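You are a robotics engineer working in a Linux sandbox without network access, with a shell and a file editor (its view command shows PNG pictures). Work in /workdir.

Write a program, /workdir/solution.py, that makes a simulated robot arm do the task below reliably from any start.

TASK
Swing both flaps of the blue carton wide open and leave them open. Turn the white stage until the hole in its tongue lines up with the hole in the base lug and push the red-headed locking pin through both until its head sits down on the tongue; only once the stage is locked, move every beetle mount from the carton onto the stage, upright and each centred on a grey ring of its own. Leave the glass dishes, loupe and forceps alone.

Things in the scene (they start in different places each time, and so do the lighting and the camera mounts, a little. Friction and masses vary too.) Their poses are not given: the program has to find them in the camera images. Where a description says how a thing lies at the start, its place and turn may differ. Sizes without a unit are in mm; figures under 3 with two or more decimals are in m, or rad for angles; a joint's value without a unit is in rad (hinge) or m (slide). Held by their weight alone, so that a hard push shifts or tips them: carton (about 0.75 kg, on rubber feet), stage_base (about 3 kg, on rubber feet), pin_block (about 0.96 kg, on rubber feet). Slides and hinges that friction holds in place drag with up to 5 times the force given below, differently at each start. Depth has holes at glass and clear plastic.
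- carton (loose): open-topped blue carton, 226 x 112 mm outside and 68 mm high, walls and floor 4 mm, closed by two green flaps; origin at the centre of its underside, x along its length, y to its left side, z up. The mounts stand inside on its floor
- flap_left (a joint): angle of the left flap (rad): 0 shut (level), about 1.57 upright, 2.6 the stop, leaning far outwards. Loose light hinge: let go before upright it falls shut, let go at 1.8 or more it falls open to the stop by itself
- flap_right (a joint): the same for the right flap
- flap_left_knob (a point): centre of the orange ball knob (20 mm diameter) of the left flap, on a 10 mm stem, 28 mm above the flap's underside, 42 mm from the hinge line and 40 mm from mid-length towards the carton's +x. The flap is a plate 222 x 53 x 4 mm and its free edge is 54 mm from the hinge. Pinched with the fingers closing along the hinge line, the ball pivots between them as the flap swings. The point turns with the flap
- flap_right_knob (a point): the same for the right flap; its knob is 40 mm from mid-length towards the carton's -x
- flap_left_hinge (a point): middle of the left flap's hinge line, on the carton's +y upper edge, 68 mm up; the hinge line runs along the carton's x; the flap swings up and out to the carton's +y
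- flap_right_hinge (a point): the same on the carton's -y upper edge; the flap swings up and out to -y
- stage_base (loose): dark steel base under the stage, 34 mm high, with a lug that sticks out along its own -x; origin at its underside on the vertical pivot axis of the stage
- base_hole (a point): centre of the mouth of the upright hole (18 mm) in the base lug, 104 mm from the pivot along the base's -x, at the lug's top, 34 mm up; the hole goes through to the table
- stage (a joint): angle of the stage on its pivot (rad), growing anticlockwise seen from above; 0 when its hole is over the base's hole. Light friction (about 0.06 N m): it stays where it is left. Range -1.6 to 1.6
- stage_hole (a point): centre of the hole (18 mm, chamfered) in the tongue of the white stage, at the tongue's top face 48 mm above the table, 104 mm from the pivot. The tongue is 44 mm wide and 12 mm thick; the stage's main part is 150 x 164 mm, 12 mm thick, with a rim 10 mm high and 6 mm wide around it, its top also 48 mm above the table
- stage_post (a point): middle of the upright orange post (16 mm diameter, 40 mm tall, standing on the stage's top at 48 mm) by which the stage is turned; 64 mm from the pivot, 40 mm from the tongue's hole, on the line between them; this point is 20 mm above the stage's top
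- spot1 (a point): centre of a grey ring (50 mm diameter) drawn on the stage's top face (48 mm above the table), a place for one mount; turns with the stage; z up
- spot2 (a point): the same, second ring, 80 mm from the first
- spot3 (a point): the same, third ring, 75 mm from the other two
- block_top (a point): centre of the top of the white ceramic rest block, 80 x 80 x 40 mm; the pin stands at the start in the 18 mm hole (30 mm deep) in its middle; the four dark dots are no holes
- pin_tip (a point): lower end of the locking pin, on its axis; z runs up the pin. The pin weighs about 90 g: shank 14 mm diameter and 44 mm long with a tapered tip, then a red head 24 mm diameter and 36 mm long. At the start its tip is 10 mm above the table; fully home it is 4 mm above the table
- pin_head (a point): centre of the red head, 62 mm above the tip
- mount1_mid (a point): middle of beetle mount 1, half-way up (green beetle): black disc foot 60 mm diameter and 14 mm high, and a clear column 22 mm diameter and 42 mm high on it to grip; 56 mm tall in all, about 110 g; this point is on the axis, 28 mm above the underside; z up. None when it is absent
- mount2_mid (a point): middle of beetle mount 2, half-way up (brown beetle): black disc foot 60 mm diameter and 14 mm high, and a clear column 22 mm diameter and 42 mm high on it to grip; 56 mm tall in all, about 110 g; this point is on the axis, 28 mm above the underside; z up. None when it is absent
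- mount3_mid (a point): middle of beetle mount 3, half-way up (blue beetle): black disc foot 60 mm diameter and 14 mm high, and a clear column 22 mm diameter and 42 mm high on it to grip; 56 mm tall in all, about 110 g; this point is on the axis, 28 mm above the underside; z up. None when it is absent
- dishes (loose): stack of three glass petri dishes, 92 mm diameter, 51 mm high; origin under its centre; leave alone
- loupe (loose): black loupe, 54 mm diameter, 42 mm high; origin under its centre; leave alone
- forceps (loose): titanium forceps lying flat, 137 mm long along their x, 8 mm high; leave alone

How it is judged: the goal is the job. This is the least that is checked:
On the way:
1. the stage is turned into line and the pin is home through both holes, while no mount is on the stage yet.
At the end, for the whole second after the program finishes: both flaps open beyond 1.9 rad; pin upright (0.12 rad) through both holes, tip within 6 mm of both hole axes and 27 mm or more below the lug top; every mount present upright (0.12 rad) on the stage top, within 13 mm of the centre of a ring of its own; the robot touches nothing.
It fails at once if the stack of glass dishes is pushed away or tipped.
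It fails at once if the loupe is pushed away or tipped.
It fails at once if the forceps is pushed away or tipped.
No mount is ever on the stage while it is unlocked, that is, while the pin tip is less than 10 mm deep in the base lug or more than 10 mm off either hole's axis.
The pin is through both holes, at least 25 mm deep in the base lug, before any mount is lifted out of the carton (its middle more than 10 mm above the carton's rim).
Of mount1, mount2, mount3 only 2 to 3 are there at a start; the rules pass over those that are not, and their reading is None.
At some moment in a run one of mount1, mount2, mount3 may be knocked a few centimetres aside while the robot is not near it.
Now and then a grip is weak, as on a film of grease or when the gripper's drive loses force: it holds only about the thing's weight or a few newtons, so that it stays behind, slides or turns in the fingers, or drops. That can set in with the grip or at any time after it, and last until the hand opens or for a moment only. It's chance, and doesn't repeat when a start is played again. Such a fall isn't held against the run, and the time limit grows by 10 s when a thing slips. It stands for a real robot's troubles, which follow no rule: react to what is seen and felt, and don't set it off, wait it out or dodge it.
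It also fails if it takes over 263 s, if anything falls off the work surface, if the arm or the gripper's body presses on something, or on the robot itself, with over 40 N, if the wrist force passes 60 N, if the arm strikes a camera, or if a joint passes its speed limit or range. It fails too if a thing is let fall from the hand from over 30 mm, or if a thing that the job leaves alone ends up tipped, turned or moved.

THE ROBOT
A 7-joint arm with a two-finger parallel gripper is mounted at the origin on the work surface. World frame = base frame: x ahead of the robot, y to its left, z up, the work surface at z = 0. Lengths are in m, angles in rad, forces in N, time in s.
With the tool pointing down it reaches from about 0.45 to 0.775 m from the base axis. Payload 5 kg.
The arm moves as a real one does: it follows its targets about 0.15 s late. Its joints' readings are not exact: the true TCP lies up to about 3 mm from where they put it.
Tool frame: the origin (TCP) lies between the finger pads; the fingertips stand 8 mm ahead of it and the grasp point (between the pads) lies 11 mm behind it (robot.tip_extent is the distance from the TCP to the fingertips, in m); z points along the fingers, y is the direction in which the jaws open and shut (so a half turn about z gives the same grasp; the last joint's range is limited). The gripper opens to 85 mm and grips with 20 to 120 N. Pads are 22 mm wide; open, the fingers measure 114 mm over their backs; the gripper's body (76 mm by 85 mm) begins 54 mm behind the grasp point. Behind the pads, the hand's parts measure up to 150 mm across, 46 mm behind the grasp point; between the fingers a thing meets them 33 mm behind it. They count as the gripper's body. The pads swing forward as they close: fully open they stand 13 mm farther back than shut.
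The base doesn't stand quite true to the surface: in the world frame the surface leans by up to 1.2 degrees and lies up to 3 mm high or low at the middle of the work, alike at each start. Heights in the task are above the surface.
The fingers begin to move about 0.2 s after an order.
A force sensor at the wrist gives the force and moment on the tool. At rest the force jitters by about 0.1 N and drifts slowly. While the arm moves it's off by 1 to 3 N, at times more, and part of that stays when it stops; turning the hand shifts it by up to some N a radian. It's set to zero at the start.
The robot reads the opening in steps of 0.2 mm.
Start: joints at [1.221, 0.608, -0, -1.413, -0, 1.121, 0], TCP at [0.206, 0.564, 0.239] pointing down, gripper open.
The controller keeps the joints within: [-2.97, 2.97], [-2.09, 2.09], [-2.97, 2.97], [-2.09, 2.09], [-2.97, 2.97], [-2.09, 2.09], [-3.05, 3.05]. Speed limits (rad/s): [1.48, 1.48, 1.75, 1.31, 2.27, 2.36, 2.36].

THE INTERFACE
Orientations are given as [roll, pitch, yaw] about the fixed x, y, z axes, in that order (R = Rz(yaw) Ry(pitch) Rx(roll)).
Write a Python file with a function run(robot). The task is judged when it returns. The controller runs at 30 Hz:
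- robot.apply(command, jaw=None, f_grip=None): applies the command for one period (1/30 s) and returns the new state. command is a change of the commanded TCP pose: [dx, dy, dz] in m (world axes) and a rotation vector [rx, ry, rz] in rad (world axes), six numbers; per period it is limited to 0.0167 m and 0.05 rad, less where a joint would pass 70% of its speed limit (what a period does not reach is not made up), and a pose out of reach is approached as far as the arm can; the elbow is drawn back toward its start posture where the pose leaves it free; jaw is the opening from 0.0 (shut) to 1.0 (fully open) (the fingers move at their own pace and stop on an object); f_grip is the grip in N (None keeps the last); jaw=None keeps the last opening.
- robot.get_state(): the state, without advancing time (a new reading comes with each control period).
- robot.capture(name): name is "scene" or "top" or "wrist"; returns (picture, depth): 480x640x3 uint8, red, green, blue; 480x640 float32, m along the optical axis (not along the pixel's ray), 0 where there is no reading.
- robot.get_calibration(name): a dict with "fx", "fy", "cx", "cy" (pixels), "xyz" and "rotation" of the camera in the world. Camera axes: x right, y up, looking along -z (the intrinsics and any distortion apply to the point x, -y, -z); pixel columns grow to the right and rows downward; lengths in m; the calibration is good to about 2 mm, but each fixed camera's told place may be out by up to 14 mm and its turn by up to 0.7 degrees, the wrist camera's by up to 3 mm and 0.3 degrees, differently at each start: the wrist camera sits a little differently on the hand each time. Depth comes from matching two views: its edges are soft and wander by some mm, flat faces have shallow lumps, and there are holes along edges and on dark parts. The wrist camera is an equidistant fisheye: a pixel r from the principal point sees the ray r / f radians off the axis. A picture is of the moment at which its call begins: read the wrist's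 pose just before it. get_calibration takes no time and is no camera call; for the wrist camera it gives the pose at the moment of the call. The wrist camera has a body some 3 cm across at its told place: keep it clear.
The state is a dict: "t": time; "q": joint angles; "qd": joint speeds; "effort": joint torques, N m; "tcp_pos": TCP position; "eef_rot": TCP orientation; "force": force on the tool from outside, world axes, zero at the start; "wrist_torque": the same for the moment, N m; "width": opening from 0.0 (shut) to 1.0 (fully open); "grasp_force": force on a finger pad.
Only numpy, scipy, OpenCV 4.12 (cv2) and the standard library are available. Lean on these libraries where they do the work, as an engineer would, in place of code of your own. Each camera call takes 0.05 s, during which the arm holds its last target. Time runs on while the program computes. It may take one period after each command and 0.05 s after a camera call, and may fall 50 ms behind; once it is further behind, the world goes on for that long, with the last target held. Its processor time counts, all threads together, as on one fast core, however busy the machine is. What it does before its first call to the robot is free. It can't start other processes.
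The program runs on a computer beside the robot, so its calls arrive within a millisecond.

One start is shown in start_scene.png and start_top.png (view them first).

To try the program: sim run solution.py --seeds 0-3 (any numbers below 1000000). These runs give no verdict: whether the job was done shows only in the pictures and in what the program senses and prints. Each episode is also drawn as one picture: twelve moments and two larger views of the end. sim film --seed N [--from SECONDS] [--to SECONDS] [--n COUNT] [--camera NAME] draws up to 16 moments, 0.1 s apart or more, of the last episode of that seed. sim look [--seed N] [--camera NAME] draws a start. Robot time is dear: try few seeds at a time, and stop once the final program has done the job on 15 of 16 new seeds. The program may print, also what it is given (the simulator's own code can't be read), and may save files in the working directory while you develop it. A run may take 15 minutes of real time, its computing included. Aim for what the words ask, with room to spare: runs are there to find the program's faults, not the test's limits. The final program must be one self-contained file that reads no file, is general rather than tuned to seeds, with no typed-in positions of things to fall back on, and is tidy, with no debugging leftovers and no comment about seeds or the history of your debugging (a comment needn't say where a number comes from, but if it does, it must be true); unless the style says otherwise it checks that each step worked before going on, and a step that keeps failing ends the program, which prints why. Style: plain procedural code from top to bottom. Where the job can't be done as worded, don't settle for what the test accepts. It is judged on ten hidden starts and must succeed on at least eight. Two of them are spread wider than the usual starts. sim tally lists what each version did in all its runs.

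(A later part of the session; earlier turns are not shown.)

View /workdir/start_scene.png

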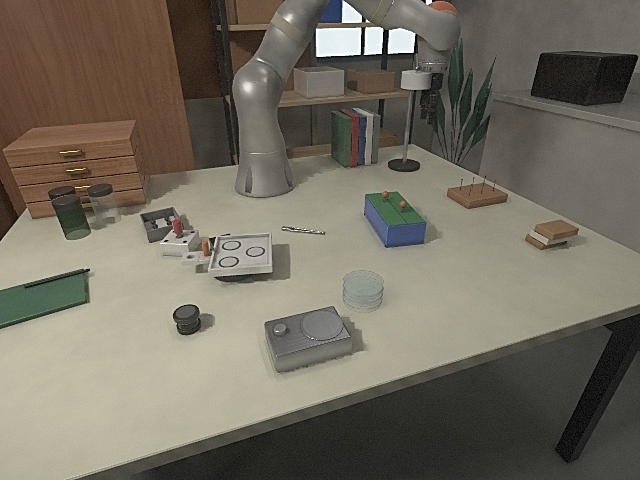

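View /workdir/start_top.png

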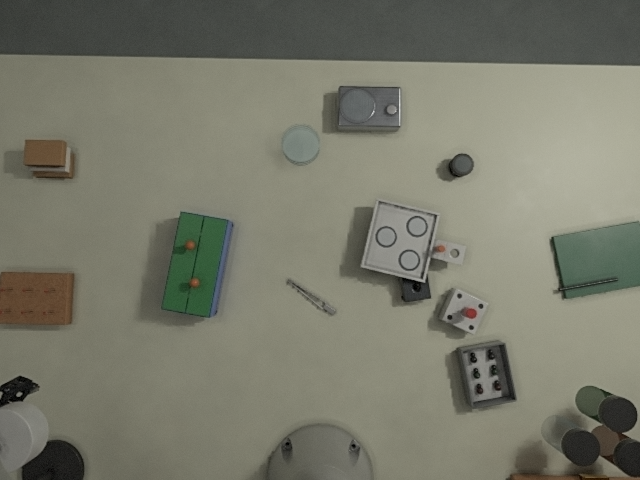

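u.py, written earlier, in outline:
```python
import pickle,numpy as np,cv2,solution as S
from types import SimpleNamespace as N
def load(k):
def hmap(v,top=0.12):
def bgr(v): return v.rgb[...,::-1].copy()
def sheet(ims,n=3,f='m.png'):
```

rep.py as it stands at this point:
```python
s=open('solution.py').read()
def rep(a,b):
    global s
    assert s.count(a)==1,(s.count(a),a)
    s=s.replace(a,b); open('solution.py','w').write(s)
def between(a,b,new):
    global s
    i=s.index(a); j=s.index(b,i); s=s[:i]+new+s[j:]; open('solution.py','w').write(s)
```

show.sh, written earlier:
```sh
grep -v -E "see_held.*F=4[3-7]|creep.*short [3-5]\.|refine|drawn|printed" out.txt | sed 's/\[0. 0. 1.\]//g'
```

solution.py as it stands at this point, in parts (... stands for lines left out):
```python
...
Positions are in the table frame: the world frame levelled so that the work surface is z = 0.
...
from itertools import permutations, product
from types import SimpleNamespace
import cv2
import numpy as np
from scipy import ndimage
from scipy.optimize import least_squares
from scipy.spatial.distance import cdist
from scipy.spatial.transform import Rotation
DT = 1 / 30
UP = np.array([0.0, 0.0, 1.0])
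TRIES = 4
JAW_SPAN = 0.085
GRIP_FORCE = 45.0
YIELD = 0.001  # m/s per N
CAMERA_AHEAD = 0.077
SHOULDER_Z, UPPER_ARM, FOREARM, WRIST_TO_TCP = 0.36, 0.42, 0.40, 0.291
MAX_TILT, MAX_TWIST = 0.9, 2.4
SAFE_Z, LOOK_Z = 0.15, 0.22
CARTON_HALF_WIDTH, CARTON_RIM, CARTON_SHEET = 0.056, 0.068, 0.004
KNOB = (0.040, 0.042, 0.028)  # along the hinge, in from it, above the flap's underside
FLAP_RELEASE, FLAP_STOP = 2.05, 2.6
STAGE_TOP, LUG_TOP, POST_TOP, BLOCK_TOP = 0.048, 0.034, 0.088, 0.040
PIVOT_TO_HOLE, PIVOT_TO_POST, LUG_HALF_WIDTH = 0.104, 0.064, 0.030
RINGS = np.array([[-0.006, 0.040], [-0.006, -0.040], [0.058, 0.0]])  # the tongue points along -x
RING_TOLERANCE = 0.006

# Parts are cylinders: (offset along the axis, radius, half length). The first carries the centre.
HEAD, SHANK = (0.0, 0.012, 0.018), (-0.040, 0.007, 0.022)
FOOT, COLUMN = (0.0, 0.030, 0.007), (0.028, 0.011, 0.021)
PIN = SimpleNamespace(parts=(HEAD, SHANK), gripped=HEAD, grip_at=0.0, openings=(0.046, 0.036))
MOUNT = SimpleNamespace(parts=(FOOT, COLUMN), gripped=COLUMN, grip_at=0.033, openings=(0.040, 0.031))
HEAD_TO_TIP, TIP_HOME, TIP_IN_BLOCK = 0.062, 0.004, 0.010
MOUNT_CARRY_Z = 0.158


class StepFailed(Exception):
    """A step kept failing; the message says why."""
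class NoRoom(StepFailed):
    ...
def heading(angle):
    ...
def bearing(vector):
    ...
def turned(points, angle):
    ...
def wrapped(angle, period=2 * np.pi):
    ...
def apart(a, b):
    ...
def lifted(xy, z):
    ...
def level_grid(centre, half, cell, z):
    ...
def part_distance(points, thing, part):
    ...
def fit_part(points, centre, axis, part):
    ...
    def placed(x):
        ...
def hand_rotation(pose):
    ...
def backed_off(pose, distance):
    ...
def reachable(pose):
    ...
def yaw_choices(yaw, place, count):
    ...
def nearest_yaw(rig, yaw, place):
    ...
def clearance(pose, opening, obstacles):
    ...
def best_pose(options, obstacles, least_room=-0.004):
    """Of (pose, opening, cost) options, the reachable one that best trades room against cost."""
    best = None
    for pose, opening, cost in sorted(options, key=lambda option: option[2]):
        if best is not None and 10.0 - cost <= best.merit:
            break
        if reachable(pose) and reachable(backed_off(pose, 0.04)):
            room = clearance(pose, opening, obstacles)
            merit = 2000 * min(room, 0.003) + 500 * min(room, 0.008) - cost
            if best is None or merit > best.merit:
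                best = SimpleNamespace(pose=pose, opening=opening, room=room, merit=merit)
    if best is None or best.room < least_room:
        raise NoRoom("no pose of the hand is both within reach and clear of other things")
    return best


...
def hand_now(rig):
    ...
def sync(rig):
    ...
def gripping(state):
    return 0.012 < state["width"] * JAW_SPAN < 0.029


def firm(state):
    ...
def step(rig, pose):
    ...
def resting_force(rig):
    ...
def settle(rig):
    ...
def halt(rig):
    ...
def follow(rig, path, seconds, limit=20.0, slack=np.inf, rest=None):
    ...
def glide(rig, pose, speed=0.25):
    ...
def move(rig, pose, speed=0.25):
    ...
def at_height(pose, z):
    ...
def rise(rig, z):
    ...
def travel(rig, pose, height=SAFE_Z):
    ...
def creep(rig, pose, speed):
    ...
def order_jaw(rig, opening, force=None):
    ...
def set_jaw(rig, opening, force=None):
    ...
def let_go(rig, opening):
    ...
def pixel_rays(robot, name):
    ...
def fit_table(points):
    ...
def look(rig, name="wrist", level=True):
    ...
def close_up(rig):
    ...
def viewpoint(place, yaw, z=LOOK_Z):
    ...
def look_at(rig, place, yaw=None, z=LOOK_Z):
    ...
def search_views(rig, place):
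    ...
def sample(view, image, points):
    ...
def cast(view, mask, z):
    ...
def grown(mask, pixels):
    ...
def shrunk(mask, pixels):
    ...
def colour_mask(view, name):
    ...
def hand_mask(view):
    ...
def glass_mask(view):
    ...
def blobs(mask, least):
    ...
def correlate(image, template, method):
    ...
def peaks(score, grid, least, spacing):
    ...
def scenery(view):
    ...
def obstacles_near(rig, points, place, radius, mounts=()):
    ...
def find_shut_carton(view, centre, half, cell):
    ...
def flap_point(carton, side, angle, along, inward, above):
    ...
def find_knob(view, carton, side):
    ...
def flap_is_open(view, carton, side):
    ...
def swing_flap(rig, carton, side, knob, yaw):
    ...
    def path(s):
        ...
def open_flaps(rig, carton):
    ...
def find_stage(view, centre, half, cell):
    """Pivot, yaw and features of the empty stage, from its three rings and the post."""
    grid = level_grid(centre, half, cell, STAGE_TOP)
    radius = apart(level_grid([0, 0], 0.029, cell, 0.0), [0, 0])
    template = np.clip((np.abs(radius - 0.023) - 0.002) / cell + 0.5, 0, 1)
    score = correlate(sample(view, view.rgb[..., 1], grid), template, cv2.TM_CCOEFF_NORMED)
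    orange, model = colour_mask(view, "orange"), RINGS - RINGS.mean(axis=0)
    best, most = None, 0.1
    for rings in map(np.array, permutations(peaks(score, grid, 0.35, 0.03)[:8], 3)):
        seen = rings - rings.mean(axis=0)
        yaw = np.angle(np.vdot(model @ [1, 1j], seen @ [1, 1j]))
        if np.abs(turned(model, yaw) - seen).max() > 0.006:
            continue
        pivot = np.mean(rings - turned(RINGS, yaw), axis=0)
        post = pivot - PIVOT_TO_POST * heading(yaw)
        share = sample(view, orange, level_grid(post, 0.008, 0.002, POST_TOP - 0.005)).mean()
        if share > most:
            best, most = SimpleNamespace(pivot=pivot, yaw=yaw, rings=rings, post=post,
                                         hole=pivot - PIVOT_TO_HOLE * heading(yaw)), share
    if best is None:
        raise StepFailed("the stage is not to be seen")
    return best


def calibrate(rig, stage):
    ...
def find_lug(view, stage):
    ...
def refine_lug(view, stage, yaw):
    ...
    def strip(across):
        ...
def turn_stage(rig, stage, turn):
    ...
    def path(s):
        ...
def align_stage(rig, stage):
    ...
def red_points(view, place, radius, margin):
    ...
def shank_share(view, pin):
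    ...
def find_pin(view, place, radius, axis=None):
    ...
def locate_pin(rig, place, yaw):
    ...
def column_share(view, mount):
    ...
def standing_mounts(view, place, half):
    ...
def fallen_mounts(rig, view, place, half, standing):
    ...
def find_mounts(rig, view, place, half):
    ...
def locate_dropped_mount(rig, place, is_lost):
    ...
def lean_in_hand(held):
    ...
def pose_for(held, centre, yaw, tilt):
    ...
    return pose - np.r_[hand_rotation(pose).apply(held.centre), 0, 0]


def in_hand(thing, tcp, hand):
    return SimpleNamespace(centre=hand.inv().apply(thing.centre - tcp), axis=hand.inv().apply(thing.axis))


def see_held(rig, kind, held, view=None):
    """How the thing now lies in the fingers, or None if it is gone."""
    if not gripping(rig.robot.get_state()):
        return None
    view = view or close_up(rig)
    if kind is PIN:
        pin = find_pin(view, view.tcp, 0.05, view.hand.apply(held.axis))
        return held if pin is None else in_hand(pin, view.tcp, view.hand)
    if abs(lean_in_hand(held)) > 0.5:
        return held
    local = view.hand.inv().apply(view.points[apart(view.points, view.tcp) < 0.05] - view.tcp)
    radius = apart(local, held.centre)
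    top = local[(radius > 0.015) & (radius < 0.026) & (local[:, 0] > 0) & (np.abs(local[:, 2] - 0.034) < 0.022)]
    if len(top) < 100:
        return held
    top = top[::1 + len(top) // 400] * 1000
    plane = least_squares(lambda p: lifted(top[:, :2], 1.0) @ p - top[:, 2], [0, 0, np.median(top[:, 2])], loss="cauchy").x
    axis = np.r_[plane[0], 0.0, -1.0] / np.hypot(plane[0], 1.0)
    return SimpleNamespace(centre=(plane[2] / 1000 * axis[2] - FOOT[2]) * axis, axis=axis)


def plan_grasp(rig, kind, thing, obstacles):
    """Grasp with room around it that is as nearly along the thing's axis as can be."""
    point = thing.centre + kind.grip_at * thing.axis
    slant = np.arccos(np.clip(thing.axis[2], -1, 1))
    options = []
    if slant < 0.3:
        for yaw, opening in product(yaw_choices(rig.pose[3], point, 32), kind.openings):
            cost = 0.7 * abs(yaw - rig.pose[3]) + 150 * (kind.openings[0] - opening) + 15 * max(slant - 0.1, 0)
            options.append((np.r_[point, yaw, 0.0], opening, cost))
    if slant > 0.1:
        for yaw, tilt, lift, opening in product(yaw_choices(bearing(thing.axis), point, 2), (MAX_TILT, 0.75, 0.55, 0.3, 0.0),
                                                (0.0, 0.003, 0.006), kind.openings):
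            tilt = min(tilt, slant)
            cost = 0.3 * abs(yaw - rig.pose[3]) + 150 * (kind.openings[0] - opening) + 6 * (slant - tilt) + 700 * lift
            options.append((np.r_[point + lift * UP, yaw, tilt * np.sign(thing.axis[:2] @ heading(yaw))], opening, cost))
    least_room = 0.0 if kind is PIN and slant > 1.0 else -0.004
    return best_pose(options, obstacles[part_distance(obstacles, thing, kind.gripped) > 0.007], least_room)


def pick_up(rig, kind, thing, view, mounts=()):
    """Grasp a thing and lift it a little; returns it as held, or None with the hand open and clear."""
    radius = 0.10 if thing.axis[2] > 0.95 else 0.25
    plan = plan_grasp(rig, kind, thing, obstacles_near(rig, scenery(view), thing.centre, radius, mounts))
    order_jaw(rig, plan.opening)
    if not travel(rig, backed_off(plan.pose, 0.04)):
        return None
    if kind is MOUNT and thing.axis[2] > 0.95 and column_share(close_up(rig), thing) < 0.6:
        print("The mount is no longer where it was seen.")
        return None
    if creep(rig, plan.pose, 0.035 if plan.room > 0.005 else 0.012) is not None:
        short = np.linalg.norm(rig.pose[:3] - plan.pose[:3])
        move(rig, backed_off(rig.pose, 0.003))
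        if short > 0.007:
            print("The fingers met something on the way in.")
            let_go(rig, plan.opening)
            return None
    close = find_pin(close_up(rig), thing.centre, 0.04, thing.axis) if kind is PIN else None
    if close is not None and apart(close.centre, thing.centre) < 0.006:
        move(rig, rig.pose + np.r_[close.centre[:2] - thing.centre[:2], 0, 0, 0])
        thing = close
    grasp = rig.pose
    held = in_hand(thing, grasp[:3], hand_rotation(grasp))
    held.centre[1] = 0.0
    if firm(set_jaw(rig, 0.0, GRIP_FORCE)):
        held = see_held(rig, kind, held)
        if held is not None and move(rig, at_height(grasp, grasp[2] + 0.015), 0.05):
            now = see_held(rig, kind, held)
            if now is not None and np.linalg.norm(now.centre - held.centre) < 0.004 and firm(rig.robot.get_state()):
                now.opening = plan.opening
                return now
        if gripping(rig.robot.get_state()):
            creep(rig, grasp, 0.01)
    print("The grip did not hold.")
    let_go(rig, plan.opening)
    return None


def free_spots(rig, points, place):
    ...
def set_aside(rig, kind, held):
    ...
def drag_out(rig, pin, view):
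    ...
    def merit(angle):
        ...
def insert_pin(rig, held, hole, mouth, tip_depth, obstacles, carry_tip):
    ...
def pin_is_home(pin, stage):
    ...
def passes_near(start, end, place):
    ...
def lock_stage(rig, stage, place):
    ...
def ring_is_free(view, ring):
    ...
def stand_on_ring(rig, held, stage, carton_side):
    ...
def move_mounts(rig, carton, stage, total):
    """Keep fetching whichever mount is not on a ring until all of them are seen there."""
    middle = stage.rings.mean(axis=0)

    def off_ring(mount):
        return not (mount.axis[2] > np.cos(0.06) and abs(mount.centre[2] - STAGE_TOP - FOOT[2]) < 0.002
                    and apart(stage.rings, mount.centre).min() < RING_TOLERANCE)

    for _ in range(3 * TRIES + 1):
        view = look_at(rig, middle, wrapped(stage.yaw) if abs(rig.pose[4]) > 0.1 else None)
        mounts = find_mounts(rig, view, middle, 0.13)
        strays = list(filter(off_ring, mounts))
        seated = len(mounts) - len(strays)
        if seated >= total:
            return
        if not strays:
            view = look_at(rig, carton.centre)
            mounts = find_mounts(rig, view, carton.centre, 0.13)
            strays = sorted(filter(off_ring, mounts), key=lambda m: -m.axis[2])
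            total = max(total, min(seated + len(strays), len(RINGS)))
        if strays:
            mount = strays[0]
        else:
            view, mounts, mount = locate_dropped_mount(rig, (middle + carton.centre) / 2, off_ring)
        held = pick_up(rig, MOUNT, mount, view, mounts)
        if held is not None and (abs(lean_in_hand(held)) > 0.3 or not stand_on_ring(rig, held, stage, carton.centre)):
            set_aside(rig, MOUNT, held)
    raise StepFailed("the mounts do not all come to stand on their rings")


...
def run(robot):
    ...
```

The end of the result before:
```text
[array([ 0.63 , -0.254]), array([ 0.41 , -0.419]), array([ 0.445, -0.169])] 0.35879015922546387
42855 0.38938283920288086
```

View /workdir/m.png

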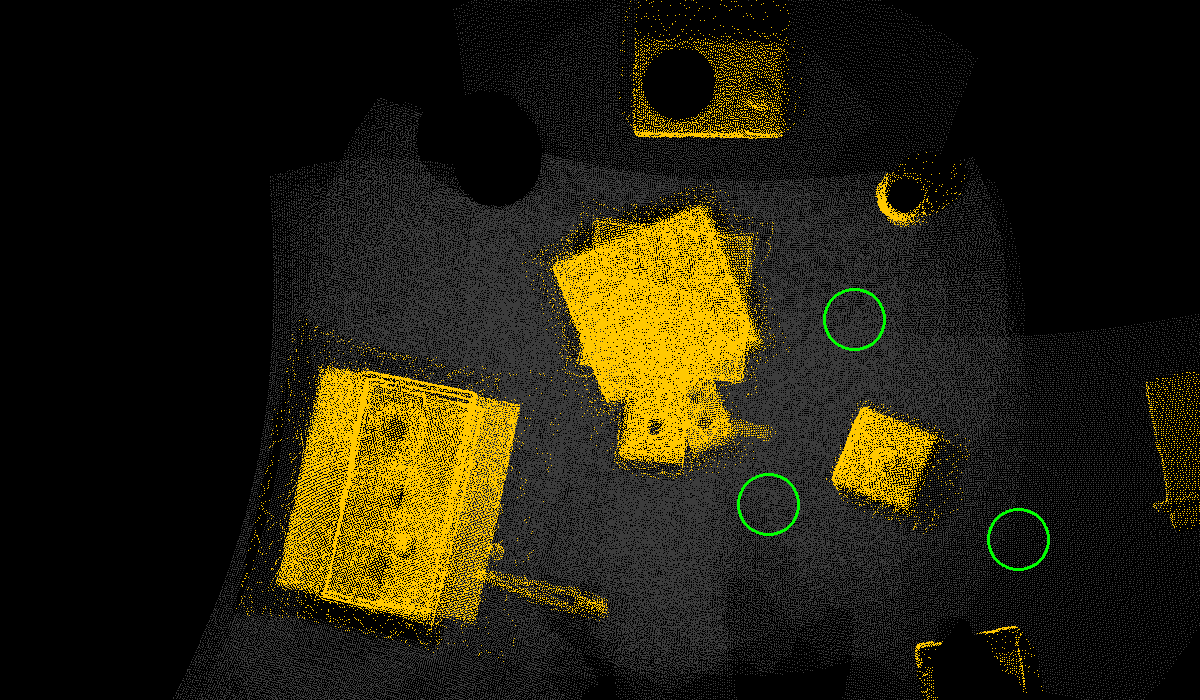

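```bash
cd /workdir; sim run dev.py --seeds 7-9 > out.txt; sh show.sh
```

```text
seed 7: ran (50.83 s, 0.66 s of it while the program computed)
  peaks (forces smoothed over 0.04 s; joint_speed as a share of its limit): {'wrist_N': 6.87, 'joint_speed': 0.69}
    key 25a3
    [25.8 v5] Both flaps are open; the carton holds 2 mounts.
    [39.1 v9] locate_pin [ 443.6 -305.5   72.5][ 0.01 -0.01  1.  ]
    [39.1 v9] best_pose [ 0.4436 -0.3055  0.0725  0.2115  0.    ] open 0.046 room 0.0205
    [44.2 v12] best_pose [ 0.4331 -0.142   0.0659  0.2115 -0.    ] open 0.046 room 0.0115
    [44.9 v12] INJECT drop [ 0.4389 -0.2818  0.1232]
    [45.8 v12] see_held None F=0
    [45.8 v12] The pin was dropped.
    [49.3 v15] locate_pin [ 503.1 -202.9   11.7][0.68 0.73 0.  ]
    [49.5 v15] There is no room to grasp the pin.
    [49.5 v15] Stopped: no pose of the hand is both within reach and clear of other things.
seed 8: stopped at 263.01 s: out of time (263.01 s, 3.86 s of it while the program computed)
  peaks (forces smoothed over 0.04 s; joint_speed as a share of its limit): {'wrist_N': 11.96, 'joint_speed': 0.69}
    key 0ff6
    [27.8 v5] Both flaps are open; the carton holds 3 mounts.
    [38.4 v9] locate_pin [ 492.9 -282.6   72.4][-0.02  0.02  1.  ]
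    [38.4 v9] best_pose [ 0.4929 -0.2826  0.0724 -0.1071  0.    ] open 0.046 room 0.0237
    [43.4 v12] best_pose [ 0.5223 -0.0532  0.0662 -0.1072 -0.    ] open 0.046 room 0.0111
    [44.3 v12] INJECT drop [ 0.499  -0.2251  0.1256]
    [45.2 v12] see_held None F=0
    [45.2 v12] The pin was dropped.
    [46.6 v13] locate_pin [524.8 -51.7  59.9][0.11 0.99 0.01]
    [46.7 v13] There is no room to grasp the pin.
    [46.7 v13] best_pose [ 0.5248 -0.0517  0.0799 -0.      0.    ] open 0.0 room 0.0195
    [58.5 v14] locate_pin [514.  -35.1  60. ][0.11 0.99 0.02]
    [58.6 v14] best_pose [ 0.514  -0.0351  0.063  -1.6818 -0.75  ] open 0.046 room 0.0031
    [68.5 v17] best_pose [ 0.5209 -0.0561  0.0663 -2.0746  0.8079] open 0.046 room 0.0022
    [85.6 v20] locate_pin [524.3 -55.7  66.4]
    [86.8 v21] The stage is locked.
    [87.4 v22] find_mounts []
    [89.2 v23] find_mounts ['[450.8 197.3  11. ]', '[517.8 202.3  11. ]', '[386.8 218.3  11. ]']
    [89.3 v23] best_pose [0.4508 0.1973 0.044  0.4842 0.    ] open 0.04 room 0.0094
    [95.1 v26] INJECT drop [0.4606 0.164  0.1577]
    [96.5 v27] see_held None F=0
    [96.5 v27] The mount was dropped.
    [97.5 v28] find_mounts []
    [99.3 v29] find_mounts ['[517.8 202.3  11. ]', '[387.8 217.3  11. ]']
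    [99.3 v29] best_pose [0.5178 0.2023 0.044  0.8775 0.    ] open 0.04 room 0.0067
    [113.4 v35] find_mounts ['[685.1 -71.   55. ]']
    [115.3 v36] find_mounts ['[387.8 218.3  11. ]']
    [115.3 v36] best_pose [0.3878 0.2183 0.044  0.2887 0.    ] open 0.04 room 0.0078
    [129.1 v42] find_mounts ['[685.1 -71.   55. ]', '[ 614.1 -104.    55. ]']
    [130.9 v43] find_mounts []
    [132.5 v44] find_mounts ['[ 611.2 -102.7   55. ]', '[682.2 -70.7  55. ]', '[489.2  55.3   7. ]']
    [133.6 v45] find_mounts ['[489.2  54.3   7. ]']
    [133.7 v45] best_pose [0.4892 0.0543 0.04   1.3009 0.    ] open 0.04 room 0.0086
    [140.8 v48] The grip did not hold.
    [143.6 v49] find_mounts ['[685.1 -70.   55. ]', '[ 614.1 -103.    55. ]']
    [145.4 v50] find_mounts []
    [147.3 v51] find_mounts ['[ 611.2 -102.6   55. ]', '[682.2 -70.6  55. ]', '[490.2  55.4   7. ]']
    [148.4 v52] find_mounts ['[490.2  54.4   7. ]']
    [148.4 v52] best_pose [0.4902 0.0544 0.04   1.3009 0.    ] open 0.04 room 0.0084
    [155.5 v55] The grip did not hold.
    [158.3 v56] find_mounts ['[685.1 -71.   55. ]', '[ 614.1 -103.    55. ]']
    [160.1 v57] find_mounts []
    [162.1 v58] find_mounts ['[ 611.2 -102.6   55. ]', '[682.2 -70.6  55. ]', '[491.2  55.4   7. ]']
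    [163.1 v59] find_mounts ['[491.2  54.4   7. ]']
    [163.1 v59] best_pose [0.4912 0.0544 0.04   1.3009 0.    ] open 0.04 room 0.0087
    [170.4 v62] The grip did not hold.
    [173.1 v63] find_mounts ['[685.1 -71.   55. ]', '[ 614.1 -103.    55. ]']
    [174.9 v64] find_mounts []
    [176.9 v65] find_mounts ['[682.2 -70.6  55. ]', '[ 611.2 -102.6   55. ]', '[492.2  54.4   7. ]']
    [177.9 v66] find_mounts ['[492.2  54.4   7. ]']
    [178.0 v66] best_pose [0.4922 0.0544 0.04   1.3009 0.    ] open 0.04 room 0.0085
    [185.1 v69] The grip did not hold.
    [187.9 v70] find_mounts ['[685.1 -70.   55. ]', '[ 614.1 -103.    55. ]']
    [189.7 v71] find_mounts []
    [191.9 v72] find_mounts ['[682.2 -70.6  55. ]', '[ 611.2 -102.6   55. ]', '[493.2  54.4   7. ]']
    [192.9 v73] find_mounts ['[493.2  53.4   7. ]']
    [193.0 v73] best_pose [0.4932 0.0534 0.04   1.3008 0.    ] open 0.04 room 0.0083
    [200.1 v76] The grip did not hold.
    [203.0 v77] find_mounts ['[685.1 -71.   55. ]', '[ 614.1 -103.    55. ]']
    [204.8 v78] find_mounts []
    [206.8 v79] find_mounts ['[ 611.2 -102.6   55. ]', '[682.2 -70.6  55. ]', '[494.2  53.4   7. ]']
    [207.8 v80] find_mounts ['[494.2  53.4   7. ]']
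    [207.9 v80] best_pose [0.4942 0.0534 0.04   1.3008 0.    ] open 0.04 room 0.0084
    [215.0 v83] The grip did not hold.
    [217.8 v84] find_mounts ['[685.1 -70.   55. ]', '[ 614.1 -103.    55. ]']
    [219.6 v85] find_mounts []
    [221.5 v86] find_mounts ['[ 611.2 -102.6   55. ]', '[682.2 -70.6  55. ]', '[495.2  53.4   7. ]']
    [222.6 v87] find_mounts ['[495.2  53.4   7. ]']
    [222.7 v87] best_pose [0.4952 0.0534 0.04   1.3009 0.    ] open 0.04 room 0.0081
    [229.8 v90] The grip did not hold.
    [232.6 v91] find_mounts ['[685.1 -71.   55. ]', '[ 614.1 -103.    55. ]']
    [234.3 v92] find_mounts []
    [236.3 v93] find_mounts ['[ 611.2 -102.6   55. ]', '[682.2 -70.6  55. ]', '[496.2  53.4   7. ]']
    [237.3 v94] find_mounts ['[496.2  53.4   7. ]']
    [237.3 v94] best_pose [0.4962 0.0534 0.04   1.3009 0.    ] open 0.04 room 0.0084
    [244.5 v97] The grip did not hold.
    [247.3 v98] find_mounts ['[ 614.1 -103.    55. ]', '[685.1 -71.   55. ]']
    [249.1 v99] find_mounts []
    [251.0 v100] find_mounts ['[682.2 -70.6  55. ]', '[ 611.2 -102.6   55. ]', '[497.2  53.4   7. ]']
    [252.0 v101] find_mounts ['[497.2  52.4   7. ]']
    [252.0 v101] best_pose [0.4972 0.0524 0.04   1.3009 0.    ] open 0.04 room 0.0085
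    [259.2 v104] The grip did not hold.
    [262.0 v105] find_mounts ['[685.1 -71.   55. ]', '[ 614.1 -103.    55. ]']
seed 9: ran (179.6 s, 1.6 s of it while the program computed)
  peaks (forces smoothed over 0.04 s; joint_speed as a share of its limit): {'wrist_N': 13.37, 'joint_speed': 0.7}
    key da81
    [27.5 v5] Both flaps are open; the carton holds 3 mounts.
    [38.2 v9] locate_pin [ 419.1 -407.8   72.2][0.02 0.01 1.  ]
    [38.2 v9] best_pose [ 0.4191 -0.4078  0.0722  0.2839  0.    ] open 0.046 room 0.0235
    [43.2 v12] best_pose [ 0.461  -0.2119  0.0666  0.2839 -0.    ] open 0.046 room 0.0122
    [44.1 v12] INJECT drop [ 0.4327 -0.3295  0.1253]
    [44.9 v12] see_held None F=0
    [44.9 v12] The pin was dropped.
    [49.0 v15] locate_pin [526.4  -6.3  11.4][ 0.82 -0.57 -0.01]
    [49.2 v15] best_pose [ 0.5264 -0.0063  0.0144 -0.6108  0.55  ] open 0.046 room 0.0019
    [57.9 v18] best_pose [0.4099 0.2602 0.0159 2.1359 0.5535] open 0.056 room 0.0646
    [71.6 v18] creep [-0.8  0.9  6.2] short 6.5
    [77.0 v19] locate_pin [412.5 258.8  11.4][-0.53  0.85 -0.  ]
    [77.1 v19] best_pose [0.4125 0.2588 0.0174 2.1341 0.9   ] open 0.046 room 0.0040
    [87.7 v22] best_pose [ 0.4562 -0.215   0.0668  0.956  -0.6543] open 0.046 room 0.0084
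    [104.7 v25] locate_pin [ 463.7 -209.4   66.1][ 0. -0.  1.]
    [105.9 v26] The stage is locked.
    [106.5 v27] find_mounts []
    [108.3 v28] find_mounts ['[656.5 126.7  11. ]', '[602.5 158.7  11. ]', '[543.5 164.7  11. ]']
    [108.3 v28] best_pose [0.6565 0.1267 0.044  0.676  0.    ] open 0.04 room 0.0114
    [114.3 v31] INJECT drop [0.6318 0.0696 0.1605]
    [115.8 v32] see_held None F=0
    [115.8 v32] The mount was dropped.
    [116.8 v33] find_mounts []
    [118.6 v34] find_mounts ['[602.5 158.7  11. ]', '[542.5 164.7  11. ]']
    [118.6 v34] best_pose [0.6025 0.1587 0.044  0.6763 0.    ] open 0.04 room 0.0095
    [132.6 v40] find_mounts ['[ 566.7 -222.6   55. ]']
    [134.4 v41] find_mounts ['[543.5 164.7  11. ]']
    [134.5 v41] best_pose [0.5435 0.1647 0.044  0.2836 0.    ] open 0.04 room 0.0063
    [139.1 v44] see_held [-0.  -0.  47.9][ 0.  0. -1.] F=4
    [140.9 v44] The grip did not hold.
    [144.2 v45] find_mounts ['[ 565.7 -222.6   55. ]']
    [146.0 v46] find_mounts ['[543.5 164.7  11. ]']
    [146.0 v46] best_pose [0.5435 0.1647 0.044  0.0869 0.    ] open 0.04 room 0.0071
    [160.5 v52] find_mounts ['[ 614.7 -167.6   55. ]', '[ 565.7 -222.6   55. ]']
    [162.2 v53] find_mounts []
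    [163.7 v54] find_mounts ['[ 614.4 -165.7   55. ]', '[ 564.4 -220.7   55. ]', '[589.4 -34.7   7. ]']
    [164.7 v55] find_mounts ['[589.4 -34.7   7. ]']
    [164.7 v55] best_pose [ 0.5894 -0.0347  0.04    0.3589  0.    ] open 0.04 room 0.0090
    [178.2 v61] find_mounts ['[ 615.7 -167.6   55. ]', '[ 545.7 -146.6   55. ]', '[ 565.7 -222.6   55. ]']
    [178.2 v61] move_mounts rings [[543.9, -146.3], [566.4, -222.8], [616.9, -166.8]]
    [178.2 v61] Every mount stands on a ring.
3 run
```

```bash
cd /workdir; grep -E "^\s+\[(13[3-9]|14[0-1])\." out.txt | head -8; sed -n '/seed 9:/,$p' out.txt | sed -n '12,32p'; python3 -c "
from u import *
l,v=load('25a3'); sheet([bgr(v[15]),hmap(v[15])],2)"; sim film --seed 8 --from 135 --to 141 --n 8 --camera wrist
```

View /workdir/m.png

```text
    [133.6 v45] find_mounts ['[489.2  54.3   7. ][0. 0. 1.]']
    [133.7 v45] best_pose [0.4892 0.0543 0.04   1.3009 0.    ] open 0.04 room 0.0086
    [138.3 v47] see_held [ 0.  0. 33.][-0.  0. -1.] F=44
    [139.0 v48] see_held [ 5.5 -0.  32.5][-0.17  0.   -0.99] F=44
    [140.8 v48] The grip did not hold.
    [134.4 v41] find_mounts ['[543.5 164.7  11. ][0. 0. 1.]']
    [134.5 v41] best_pose [0.5435 0.1647 0.044  0.2836 0.    ] open 0.04 room 0.0063
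    [138.4 v43] see_held [-0.1 -0.  33.2][ 0.  0. -1.] F=44
    [43.2 v12] best_pose [ 0.461  -0.2119  0.0666  0.2839 -0.    ] open 0.046 room 0.0122
    [44.1 v12] INJECT drop [ 0.4327 -0.3295  0.1253]
    [44.9 v12] see_held None F=0
    [44.9 v12] The pin was dropped.
    [49.0 v15] locate_pin [526.4  -6.3  11.4][ 0.82 -0.57 -0.01]
    [49.2 v15] best_pose [ 0.5264 -0.0063  0.0144 -0.6108  0.55  ] open 0.046 room 0.0019
    [57.0 v17] see_held [ 1.8 -0.   3.4][ 0.85  0.04 -0.52] F=44
    [57.7 v18] see_held [1.7 0.3 3.3][ 0.85  0.05 -0.52] F=44
    [57.9 v18] best_pose [0.4099 0.2602 0.0159 2.1359 0.5535] open 0.056 room 0.0646
    [71.6 v18] creep [-0.8  0.9  6.2] short 6.5
    [77.0 v19] locate_pin [412.5 258.8  11.4][-0.53  0.85 -0.  ]
    [77.1 v19] best_pose [0.4125 0.2588 0.0174 2.1341 0.9   ] open 0.046 room 0.0040
    [87.0 v21] see_held [6.1 1.5 5.7][ 0.61  0.02 -0.8 ] F=45
    [87.7 v22] see_held [3.7 2.2 3.9][ 0.61  0.03 -0.79] F=45
    [87.7 v22] best_pose [ 0.4562 -0.215   0.0668  0.956  -0.6543] open 0.046 room 0.0084
    [94.1 v23] see_held [ 7.3 -0.1  5.9][ 0.63  0.01 -0.78] F=44
    [100.6 v23] creep [0.1 0.3 5.9] short 4.8
    [100.6 v24] see_held [ 7.2 -0.7  5.7][ 0.63 -0.   -0.77] F=45
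    [104.7 v25] locate_pin [ 463.7 -209.4   66.1][ 0. -0.  1.]
    [105.9 v26] The stage is locked.
    [106.5 v27] find_mounts []
picture: /workdir/pics/part_2_8.png
```

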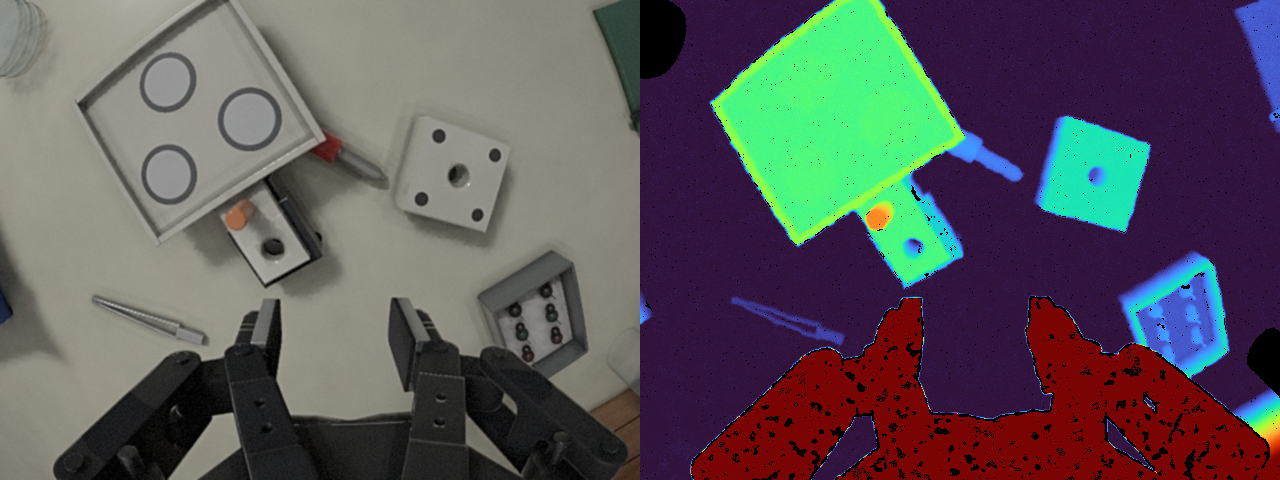

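View /workdir/pics/part_2_8.png

```bash
cd /workdir; grep "see_held" out.txt | sed -n '/v48/,/v104/p' | head -20; cat > t4.py <<'E'
from u import *
l,v=load('da81'); ims=[]
for i in (57,58,59,21,22,23):
    w=v[i]; loc=w.hand.inv().apply(w.points[S.apart(w.points,w.tcp)<.05]-w.tcp)
    r=S.apart(loc,[0,0]); top=loc[(r>.015)&(r<.026)&(loc[:,0]>0)&(abs(loc[:,2]-.034)<.022)]
    print(len(top),np.histogram(top[:,2]*1000,np.arange(12,58,3))[0]); ims.append(bgr(w))
sheet(ims)
E
python3 t4.py
```

View /workdir/m.png

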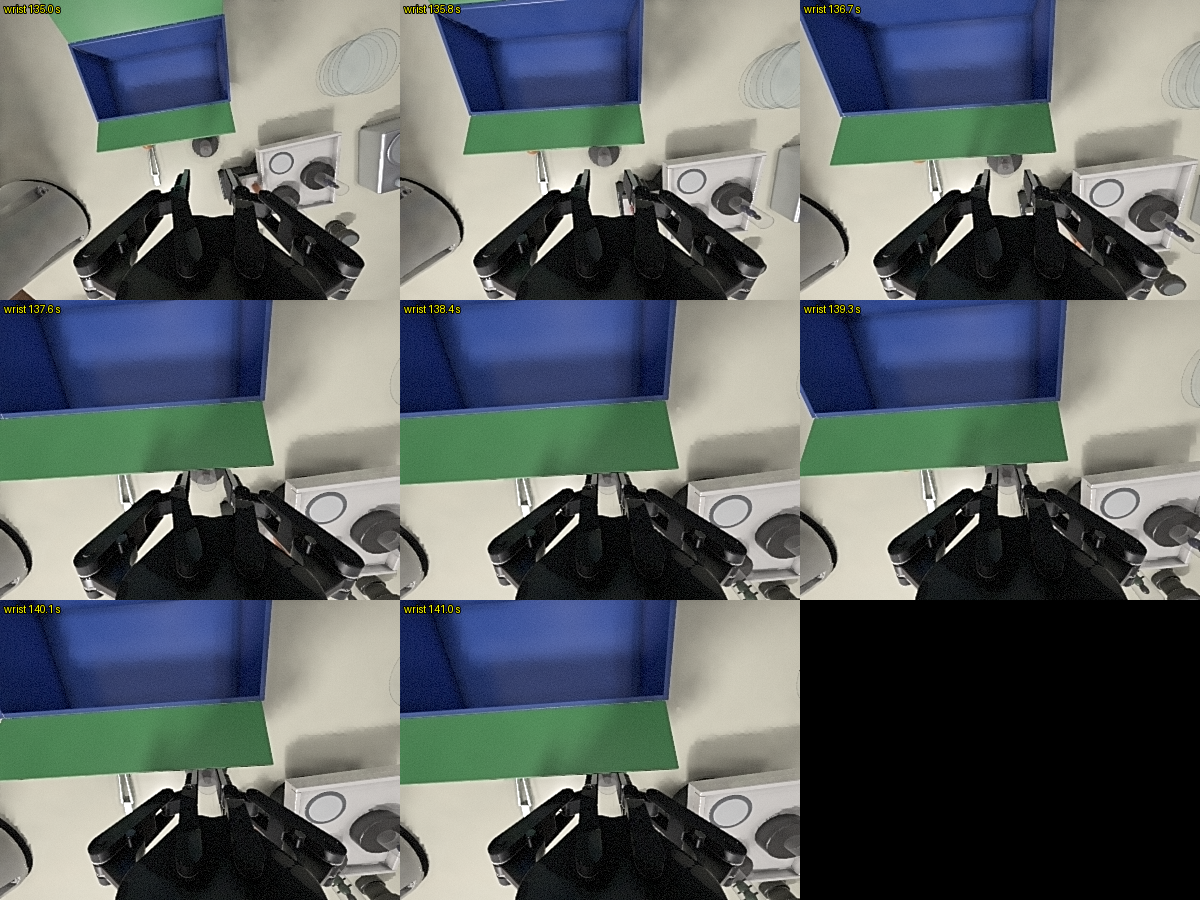

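```text
    [139.0 v48] see_held [ 5.5 -0.  32.5][-0.17  0.   -0.99] F=44
    [153.0 v54] see_held [-0.  0. 33.][ 0.  0. -1.] F=44
    [153.8 v55] see_held [ 6.3 -0.  32.2][-0.19  0.   -0.98] F=44
    [167.9 v61] see_held [ 0.  0. 33.][-0.  0. -1.] F=44
    [168.6 v62] see_held [ 8.4 -0.  31.4][-0.26  0.   -0.97] F=44
    [182.6 v68] see_held [ 0.  0. 33.][-0.  0. -1.] F=44
    [183.4 v69] see_held [10.  -0.  30.6][-0.31  0.   -0.95] F=44
    [197.7 v75] see_held [ 0.  0. 33.][-0.  0. -1.] F=44
    [198.4 v76] see_held [ 6.9 -0.  32.1][-0.21  0.   -0.98] F=44
    [212.5 v82] see_held [ 0.  0. 33.][-0.  0. -1.] F=44
    [213.2 v83] see_held [ 5.4 -0.  32.5][-0.16  0.   -0.99] F=44
    [227.3 v89] see_held [ 0.  0. 33.][-0.  0. -1.] F=44
    [228.0 v90] see_held [ 5.  -0.  32.5][-0.15  0.   -0.99] F=44
    [242.0 v96] see_held [ 0.  0. 33.][-0.  0. -1.] F=44
    [242.7 v97] see_held [ 8.3 -0.  31.5][-0.25  0.   -0.97] F=44
    [256.7 v103] see_held [ 0.  0. 33.][-0.  0. -1.] F=44
    [257.4 v104] see_held [ 4.8 -0.  32.7][-0.14  0.   -0.99] F=44
    [150.0 v48] see_held [-0.2 -0.  33.1][ 0.  0. -1.] F=44
    [150.7 v49] see_held [-0.2 -0.  33.2][ 0.01  0.   -1.  ] F=44
    [153.2 v50] see_held [-0.3 -0.  33.7][ 0.01  0.   -1.  ] F=44
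2988 [  11    8    9   12 2087  861    0    0    0    0    0    0    0    0    0]
2997 [  12    4   13   14 2017  931    0    0    0    0    0    0    0    2    4]
2999 [   8    8   10   13 1589 1367    0    0    0    0    0    0    0    1    3]
630 [136 109  97 105  83  85  15   0   0   0   0   0   0   0   0]
1505 [ 15  10   5  77 164 154 239 215 135 104 114 102  81  68  22]
37 [15  5  5  7  3  1  1  0  0  0  0  0  0  0  0]
```

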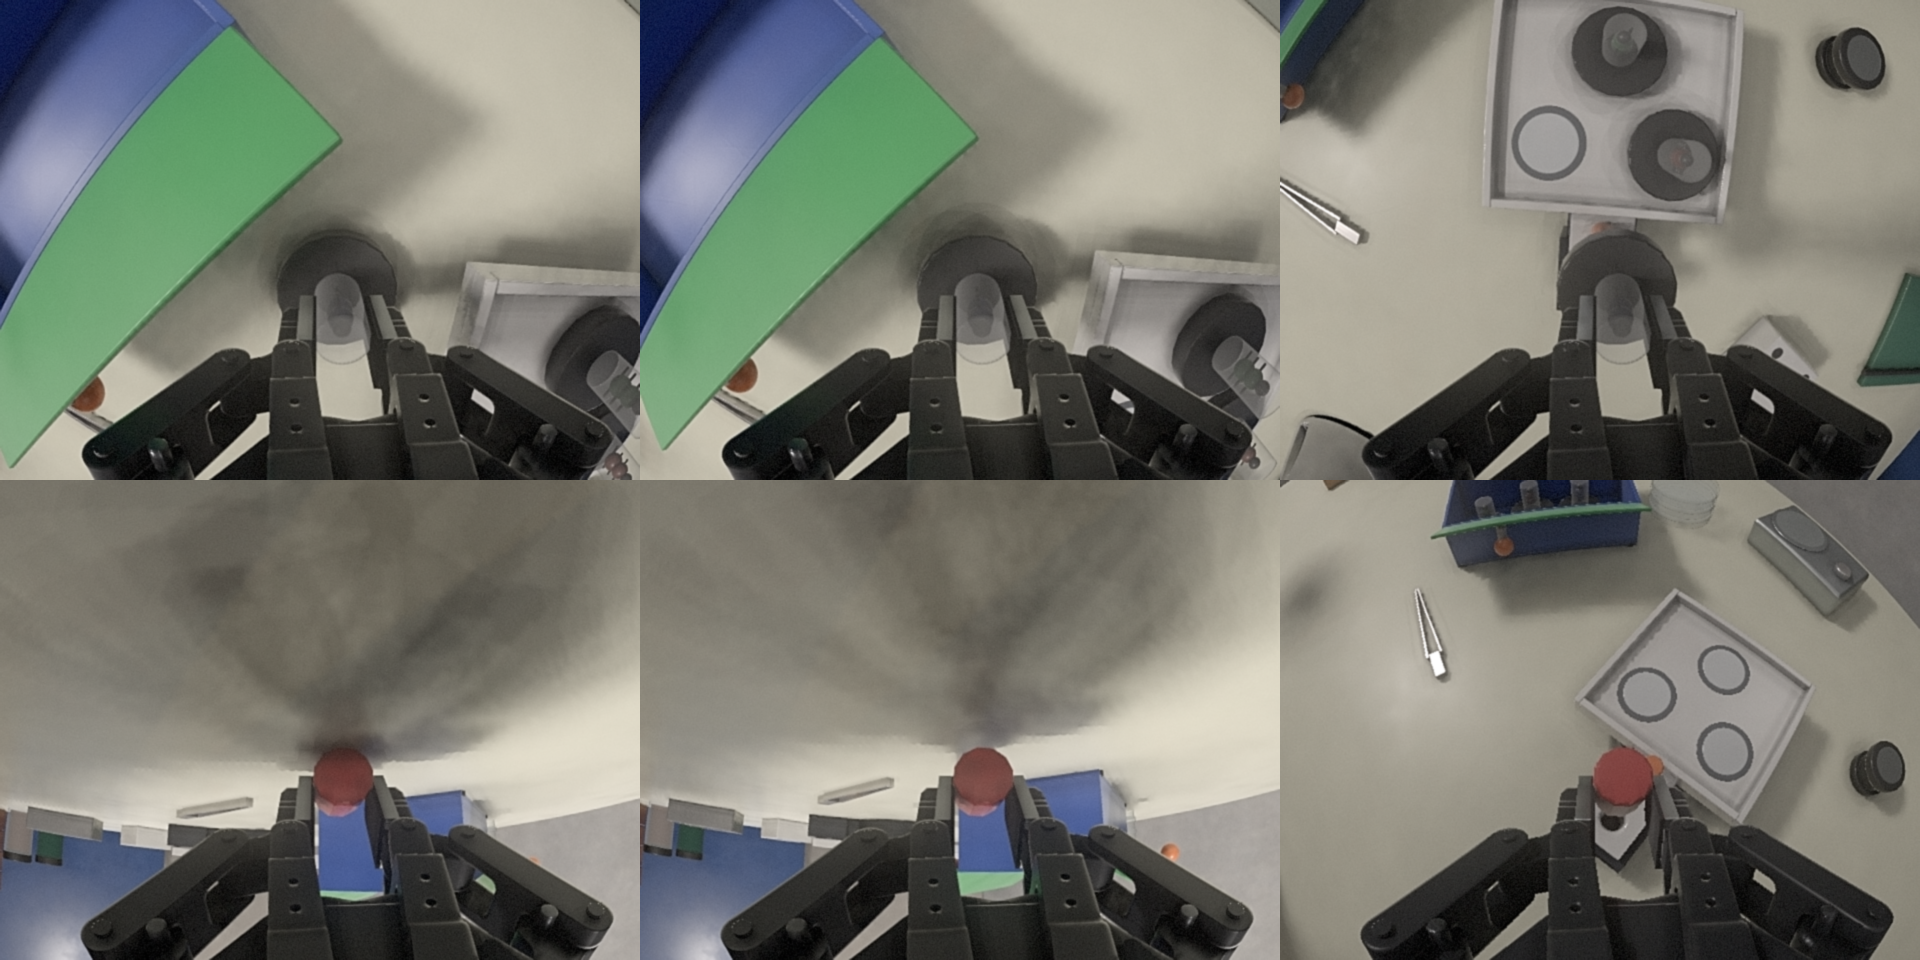

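```bash
cd /workdir; python3 - <<'E'
from rep import *
rep("PIN = SimpleNamespace(parts=(HEAD, SHANK), gripped=HEAD, grip_at=0.0, openings=(0.046, 0.036))","PIN = SimpleNamespace(parts=(HEAD, SHANK), grip_at=0.0, openings=(0.046, 0.036))")
rep("MOUNT = SimpleNamespace(parts=(FOOT, COLUMN), gripped=COLUMN, grip_at=0.033,","MOUNT = SimpleNamespace(parts=(FOOT, COLUMN), grip_at=0.033,")
rep("return 0.012 < state","return 0.010 < state")
between("def see_held","def pick_up",'''def see_held(rig, kind, held, view=None):
    """How the thing now lies in the fingers (as before if too little of it shows), or None if it is gone."""
    if not gripping(rig.robot.get_state()):
        return None
    if abs(lean_in_hand(held)) > (MAX_TILT + 0.1 if kind is PIN else 0.5):
        return held
    view = view or close_up(rig)
    if kind is PIN:
        pin = find_pin(view, view.tcp, 0.05, view.hand.apply(held.axis))
        return held if pin is None else in_hand(pin, view.tcp, view.hand)
    local = view.hand.inv().apply(view.points[apart(view.points, view.tcp) < 0.05] - view.tcp)
    radius = apart(local, held.centre)
    top = local[(radius > 0.015) & (radius < 0.026) & (local[:, 0] > 0) & (np.abs(local[:, 2] - 0.034) < 0.022)]
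    if len(top) < 1200:
        return held
    top = top[::len(top) // 400] * 1000
    slope, _, depth = least_squares(lambda plane: lifted(top[:, :2], 1.0) @ plane - top[:, 2],
                                    [0, 0, np.median(top[:, 2])], loss="cauchy").x
    axis = np.r_[slope, 0.0, -1.0] / np.hypot(slope, 1.0)
    return SimpleNamespace(centre=(depth / 1000 * axis[2] - FOOT[2]) * axis, axis=axis)


def plan_grasp(rig, kind, thing, obstacles):
    """A grasp with room around it that is as nearly along the thing's axis as can be."""
    slant = np.arccos(np.clip(thing.axis[2], -1, 1))
    lying_pin = kind is PIN and slant > 1.0
    point = thing.centre + kind.grip_at * thing.axis
    grasps = []
    if slant < 0.3:
        for yaw in yaw_choices(rig.pose[3], point, 32):
            grasps.append((np.r_[point, yaw, 0.0], 0.7 * abs(yaw - rig.pose[3]) + 15 * max(slant - 0.1, 0)))
    if slant > 0.1:
        holds = [(point, min(lean, slant)) for lean in (MAX_TILT, 0.75, 0.55, 0.3, 0.0)]
        if lying_pin:
            holds += [(thing.centre + SHANK[0] * thing.axis, lean) for lean in (-0.1, -0.5)]
        for (place, lean), yaw, lift in product(holds, yaw_choices(bearing(thing.axis), point, 2), (0.0, 0.003, 0.006)):
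            tilt = lean * np.sign(thing.axis[:2] @ heading(yaw))
            cost = 0.3 * abs(yaw - rig.pose[3]) + 6 * (slant - lean) + 700 * lift + 2 * max(tilt, 0)
            grasps.append((np.r_[place + lift * UP, yaw, tilt], cost))
    options = [(pose, opening, cost + 150 * (kind.openings[0] - opening))
               for (pose, cost), opening in product(grasps, kind.openings)]
    for part in PIN.parts if kind is PIN else [COLUMN]:
        obstacles = obstacles[part_distance(obstacles, thing, part) > 0.005]
    return best_pose(options, obstacles, 0.0 if lying_pin else -0.004)


''')
rep('''            if now is not None and np.linalg.norm(now.centre - held.centre) < 0.004 and firm(rig.robot.get_state()):
''','''            if now is not None and rig.rotation.apply(now.centre - held.centre)[2] > -0.004 and firm(rig.robot.get_state()):
''')
rep('''        if reachable(pose) and reachable(backed_off(pose, 0.04)):
            room = clearance(pose, opening, obstacles)
            merit = 2000 * min(room, 0.003) + 500 * min(room, 0.008) - cost
            if best is None or merit > best.merit:
''','''        if reachable(pose) and reachable(backed_off(pose, 0.04)):
            room = clearance(pose, opening, obstacles)
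            merit = 2000 * min(room, 0.003) + 500 * min(room, 0.008) - cost
            if room >= least_room and (best is None or merit > best.merit):
''')
rep("if best is None or best.room < least_room:","if best is None:")
rep('''    for _ in range(3 * TRIES + 1):
        view = look_at(rig, middle, wrapped(stage.yaw) if abs(rig.pose[4]) > 0.1 else None)
''','''    most, rounds = 0, 0
    while True:
        view = look_at(rig, middle)
''')
rep('''            return
        if not strays:
''','''            return
        most, rounds = max(most, seated), 0 if seated > most else rounds + 1
        if rounds > TRIES + 1:
            raise StepFailed("the mounts do not all come to stand on their rings")
        if not strays:
''')
rep('''            set_aside(rig, MOUNT, held)
    raise StepFailed("the mounts do not all come to stand on their rings")
''','''            set_aside(rig, MOUNT, held)
''')
E
cat >> fault.py <<'E'
sor=S.stand_on_ring; cnt=[0]
def sor2(rig,held,stage,side):
    cnt[0]+=1
    for c in cfg:
        if c[0]=='tip' and c[1]==cnt[0]:
            sp=S.free_spots(rig,np.vstack(rig.seen),rig.pose[:2])[0] if c[2]=='table' else stage.rings.mean(0)
            z=0.045 if c[2]=='table' else 0.105
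            yaw=S.bearing(sp)+np.random.default_rng().uniform(1.2,2.0)
            S.travel(rig,np.r_[sp,0.17,yaw,-1.35],0.17); S.move(rig,np.r_[sp,z+.015,yaw,-1.35],0.05); S.set_jaw(rig,.06); S.rise(rig,0.17); pr('INJECT tip',sp); return True
        if c[0]=='off' and c[1]==cnt[0]:
            r=sor(rig,held,stage,side); p=rig.pose.copy(); p[2]-=.04
            d=stage.rings.mean(0)-p[:2]; d*=c[2]/np.linalg.norm(d)
            S.move(rig,p,.05); S.set_jaw(rig,0); S.move(rig,p+np.r_[0,0,.002,0,0]); S.move(rig,p+np.r_[d,0.001,0,0],.03); S.let_go(rig,.04); pr('INJECT off'); return r
    return sor(rig,held,stage,side)
S.stand_on_ring=sor2
E
echo '[["tip",1,"table"],["swing_flap",1,[0.06,0.1]]]' > faults.json
sim run dev.py --seeds 10-11 > out.txt; sh show.sh
```

```text
seed 10: stopped at 69.76 s: the arm or the gripper's body pressed on something with over 40 N (arm wrist2 on flap_right_c0) (69.76 s, 1.95 s of it while the program computed)
  peaks (forces smoothed over 0.04 s; joint_speed as a share of its limit): {'wrist_N': 10.56, 'joint_speed': 0.7}
    key c658
    [15.2 v3] INJECT drop [0.585  0.3791 0.105 ]
    [26.7 v5] Both flaps are open; the carton holds 2 mounts.
    [38.9 v9] locate_pin [ 472.6 -250.1   72.2][0.01 0.02 1.  ]
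    [38.9 v9] best_pose [ 0.4726 -0.2501  0.0722  0.2273  0.    ] open 0.046 room 0.0224
    [44.0 v12] best_pose [ 0.5489 -0.0561  0.0664  0.2273 -0.    ] open 0.046 room 0.0119
    [54.2 v15] locate_pin [548.2 -54.   66.2][0.01 0.01 1.  ]
    [55.3 v16] The stage is locked.
    [56.0 v17] find_mounts []
    [57.9 v18] find_mounts ['[558.3 288.2  11. ]', '[495.3 277.2  11. ]']
    [57.9 v18] best_pose [0.5583 0.2882 0.044  0.8164 0.    ] open 0.04 room 0.0102
seed 11: stopped at 13.96 s: the force at the wrist passed 60 N (13.96 s, 1.19 s of it while the program computed)
  peaks (forces smoothed over 0.04 s; joint_speed as a share of its limit): {'wrist_N': 62.25, 'joint_speed': 0.53}
    key 5e72
    [13.4 v3] INJECT drop [0.403  0.3167 0.1674]
2 run
```

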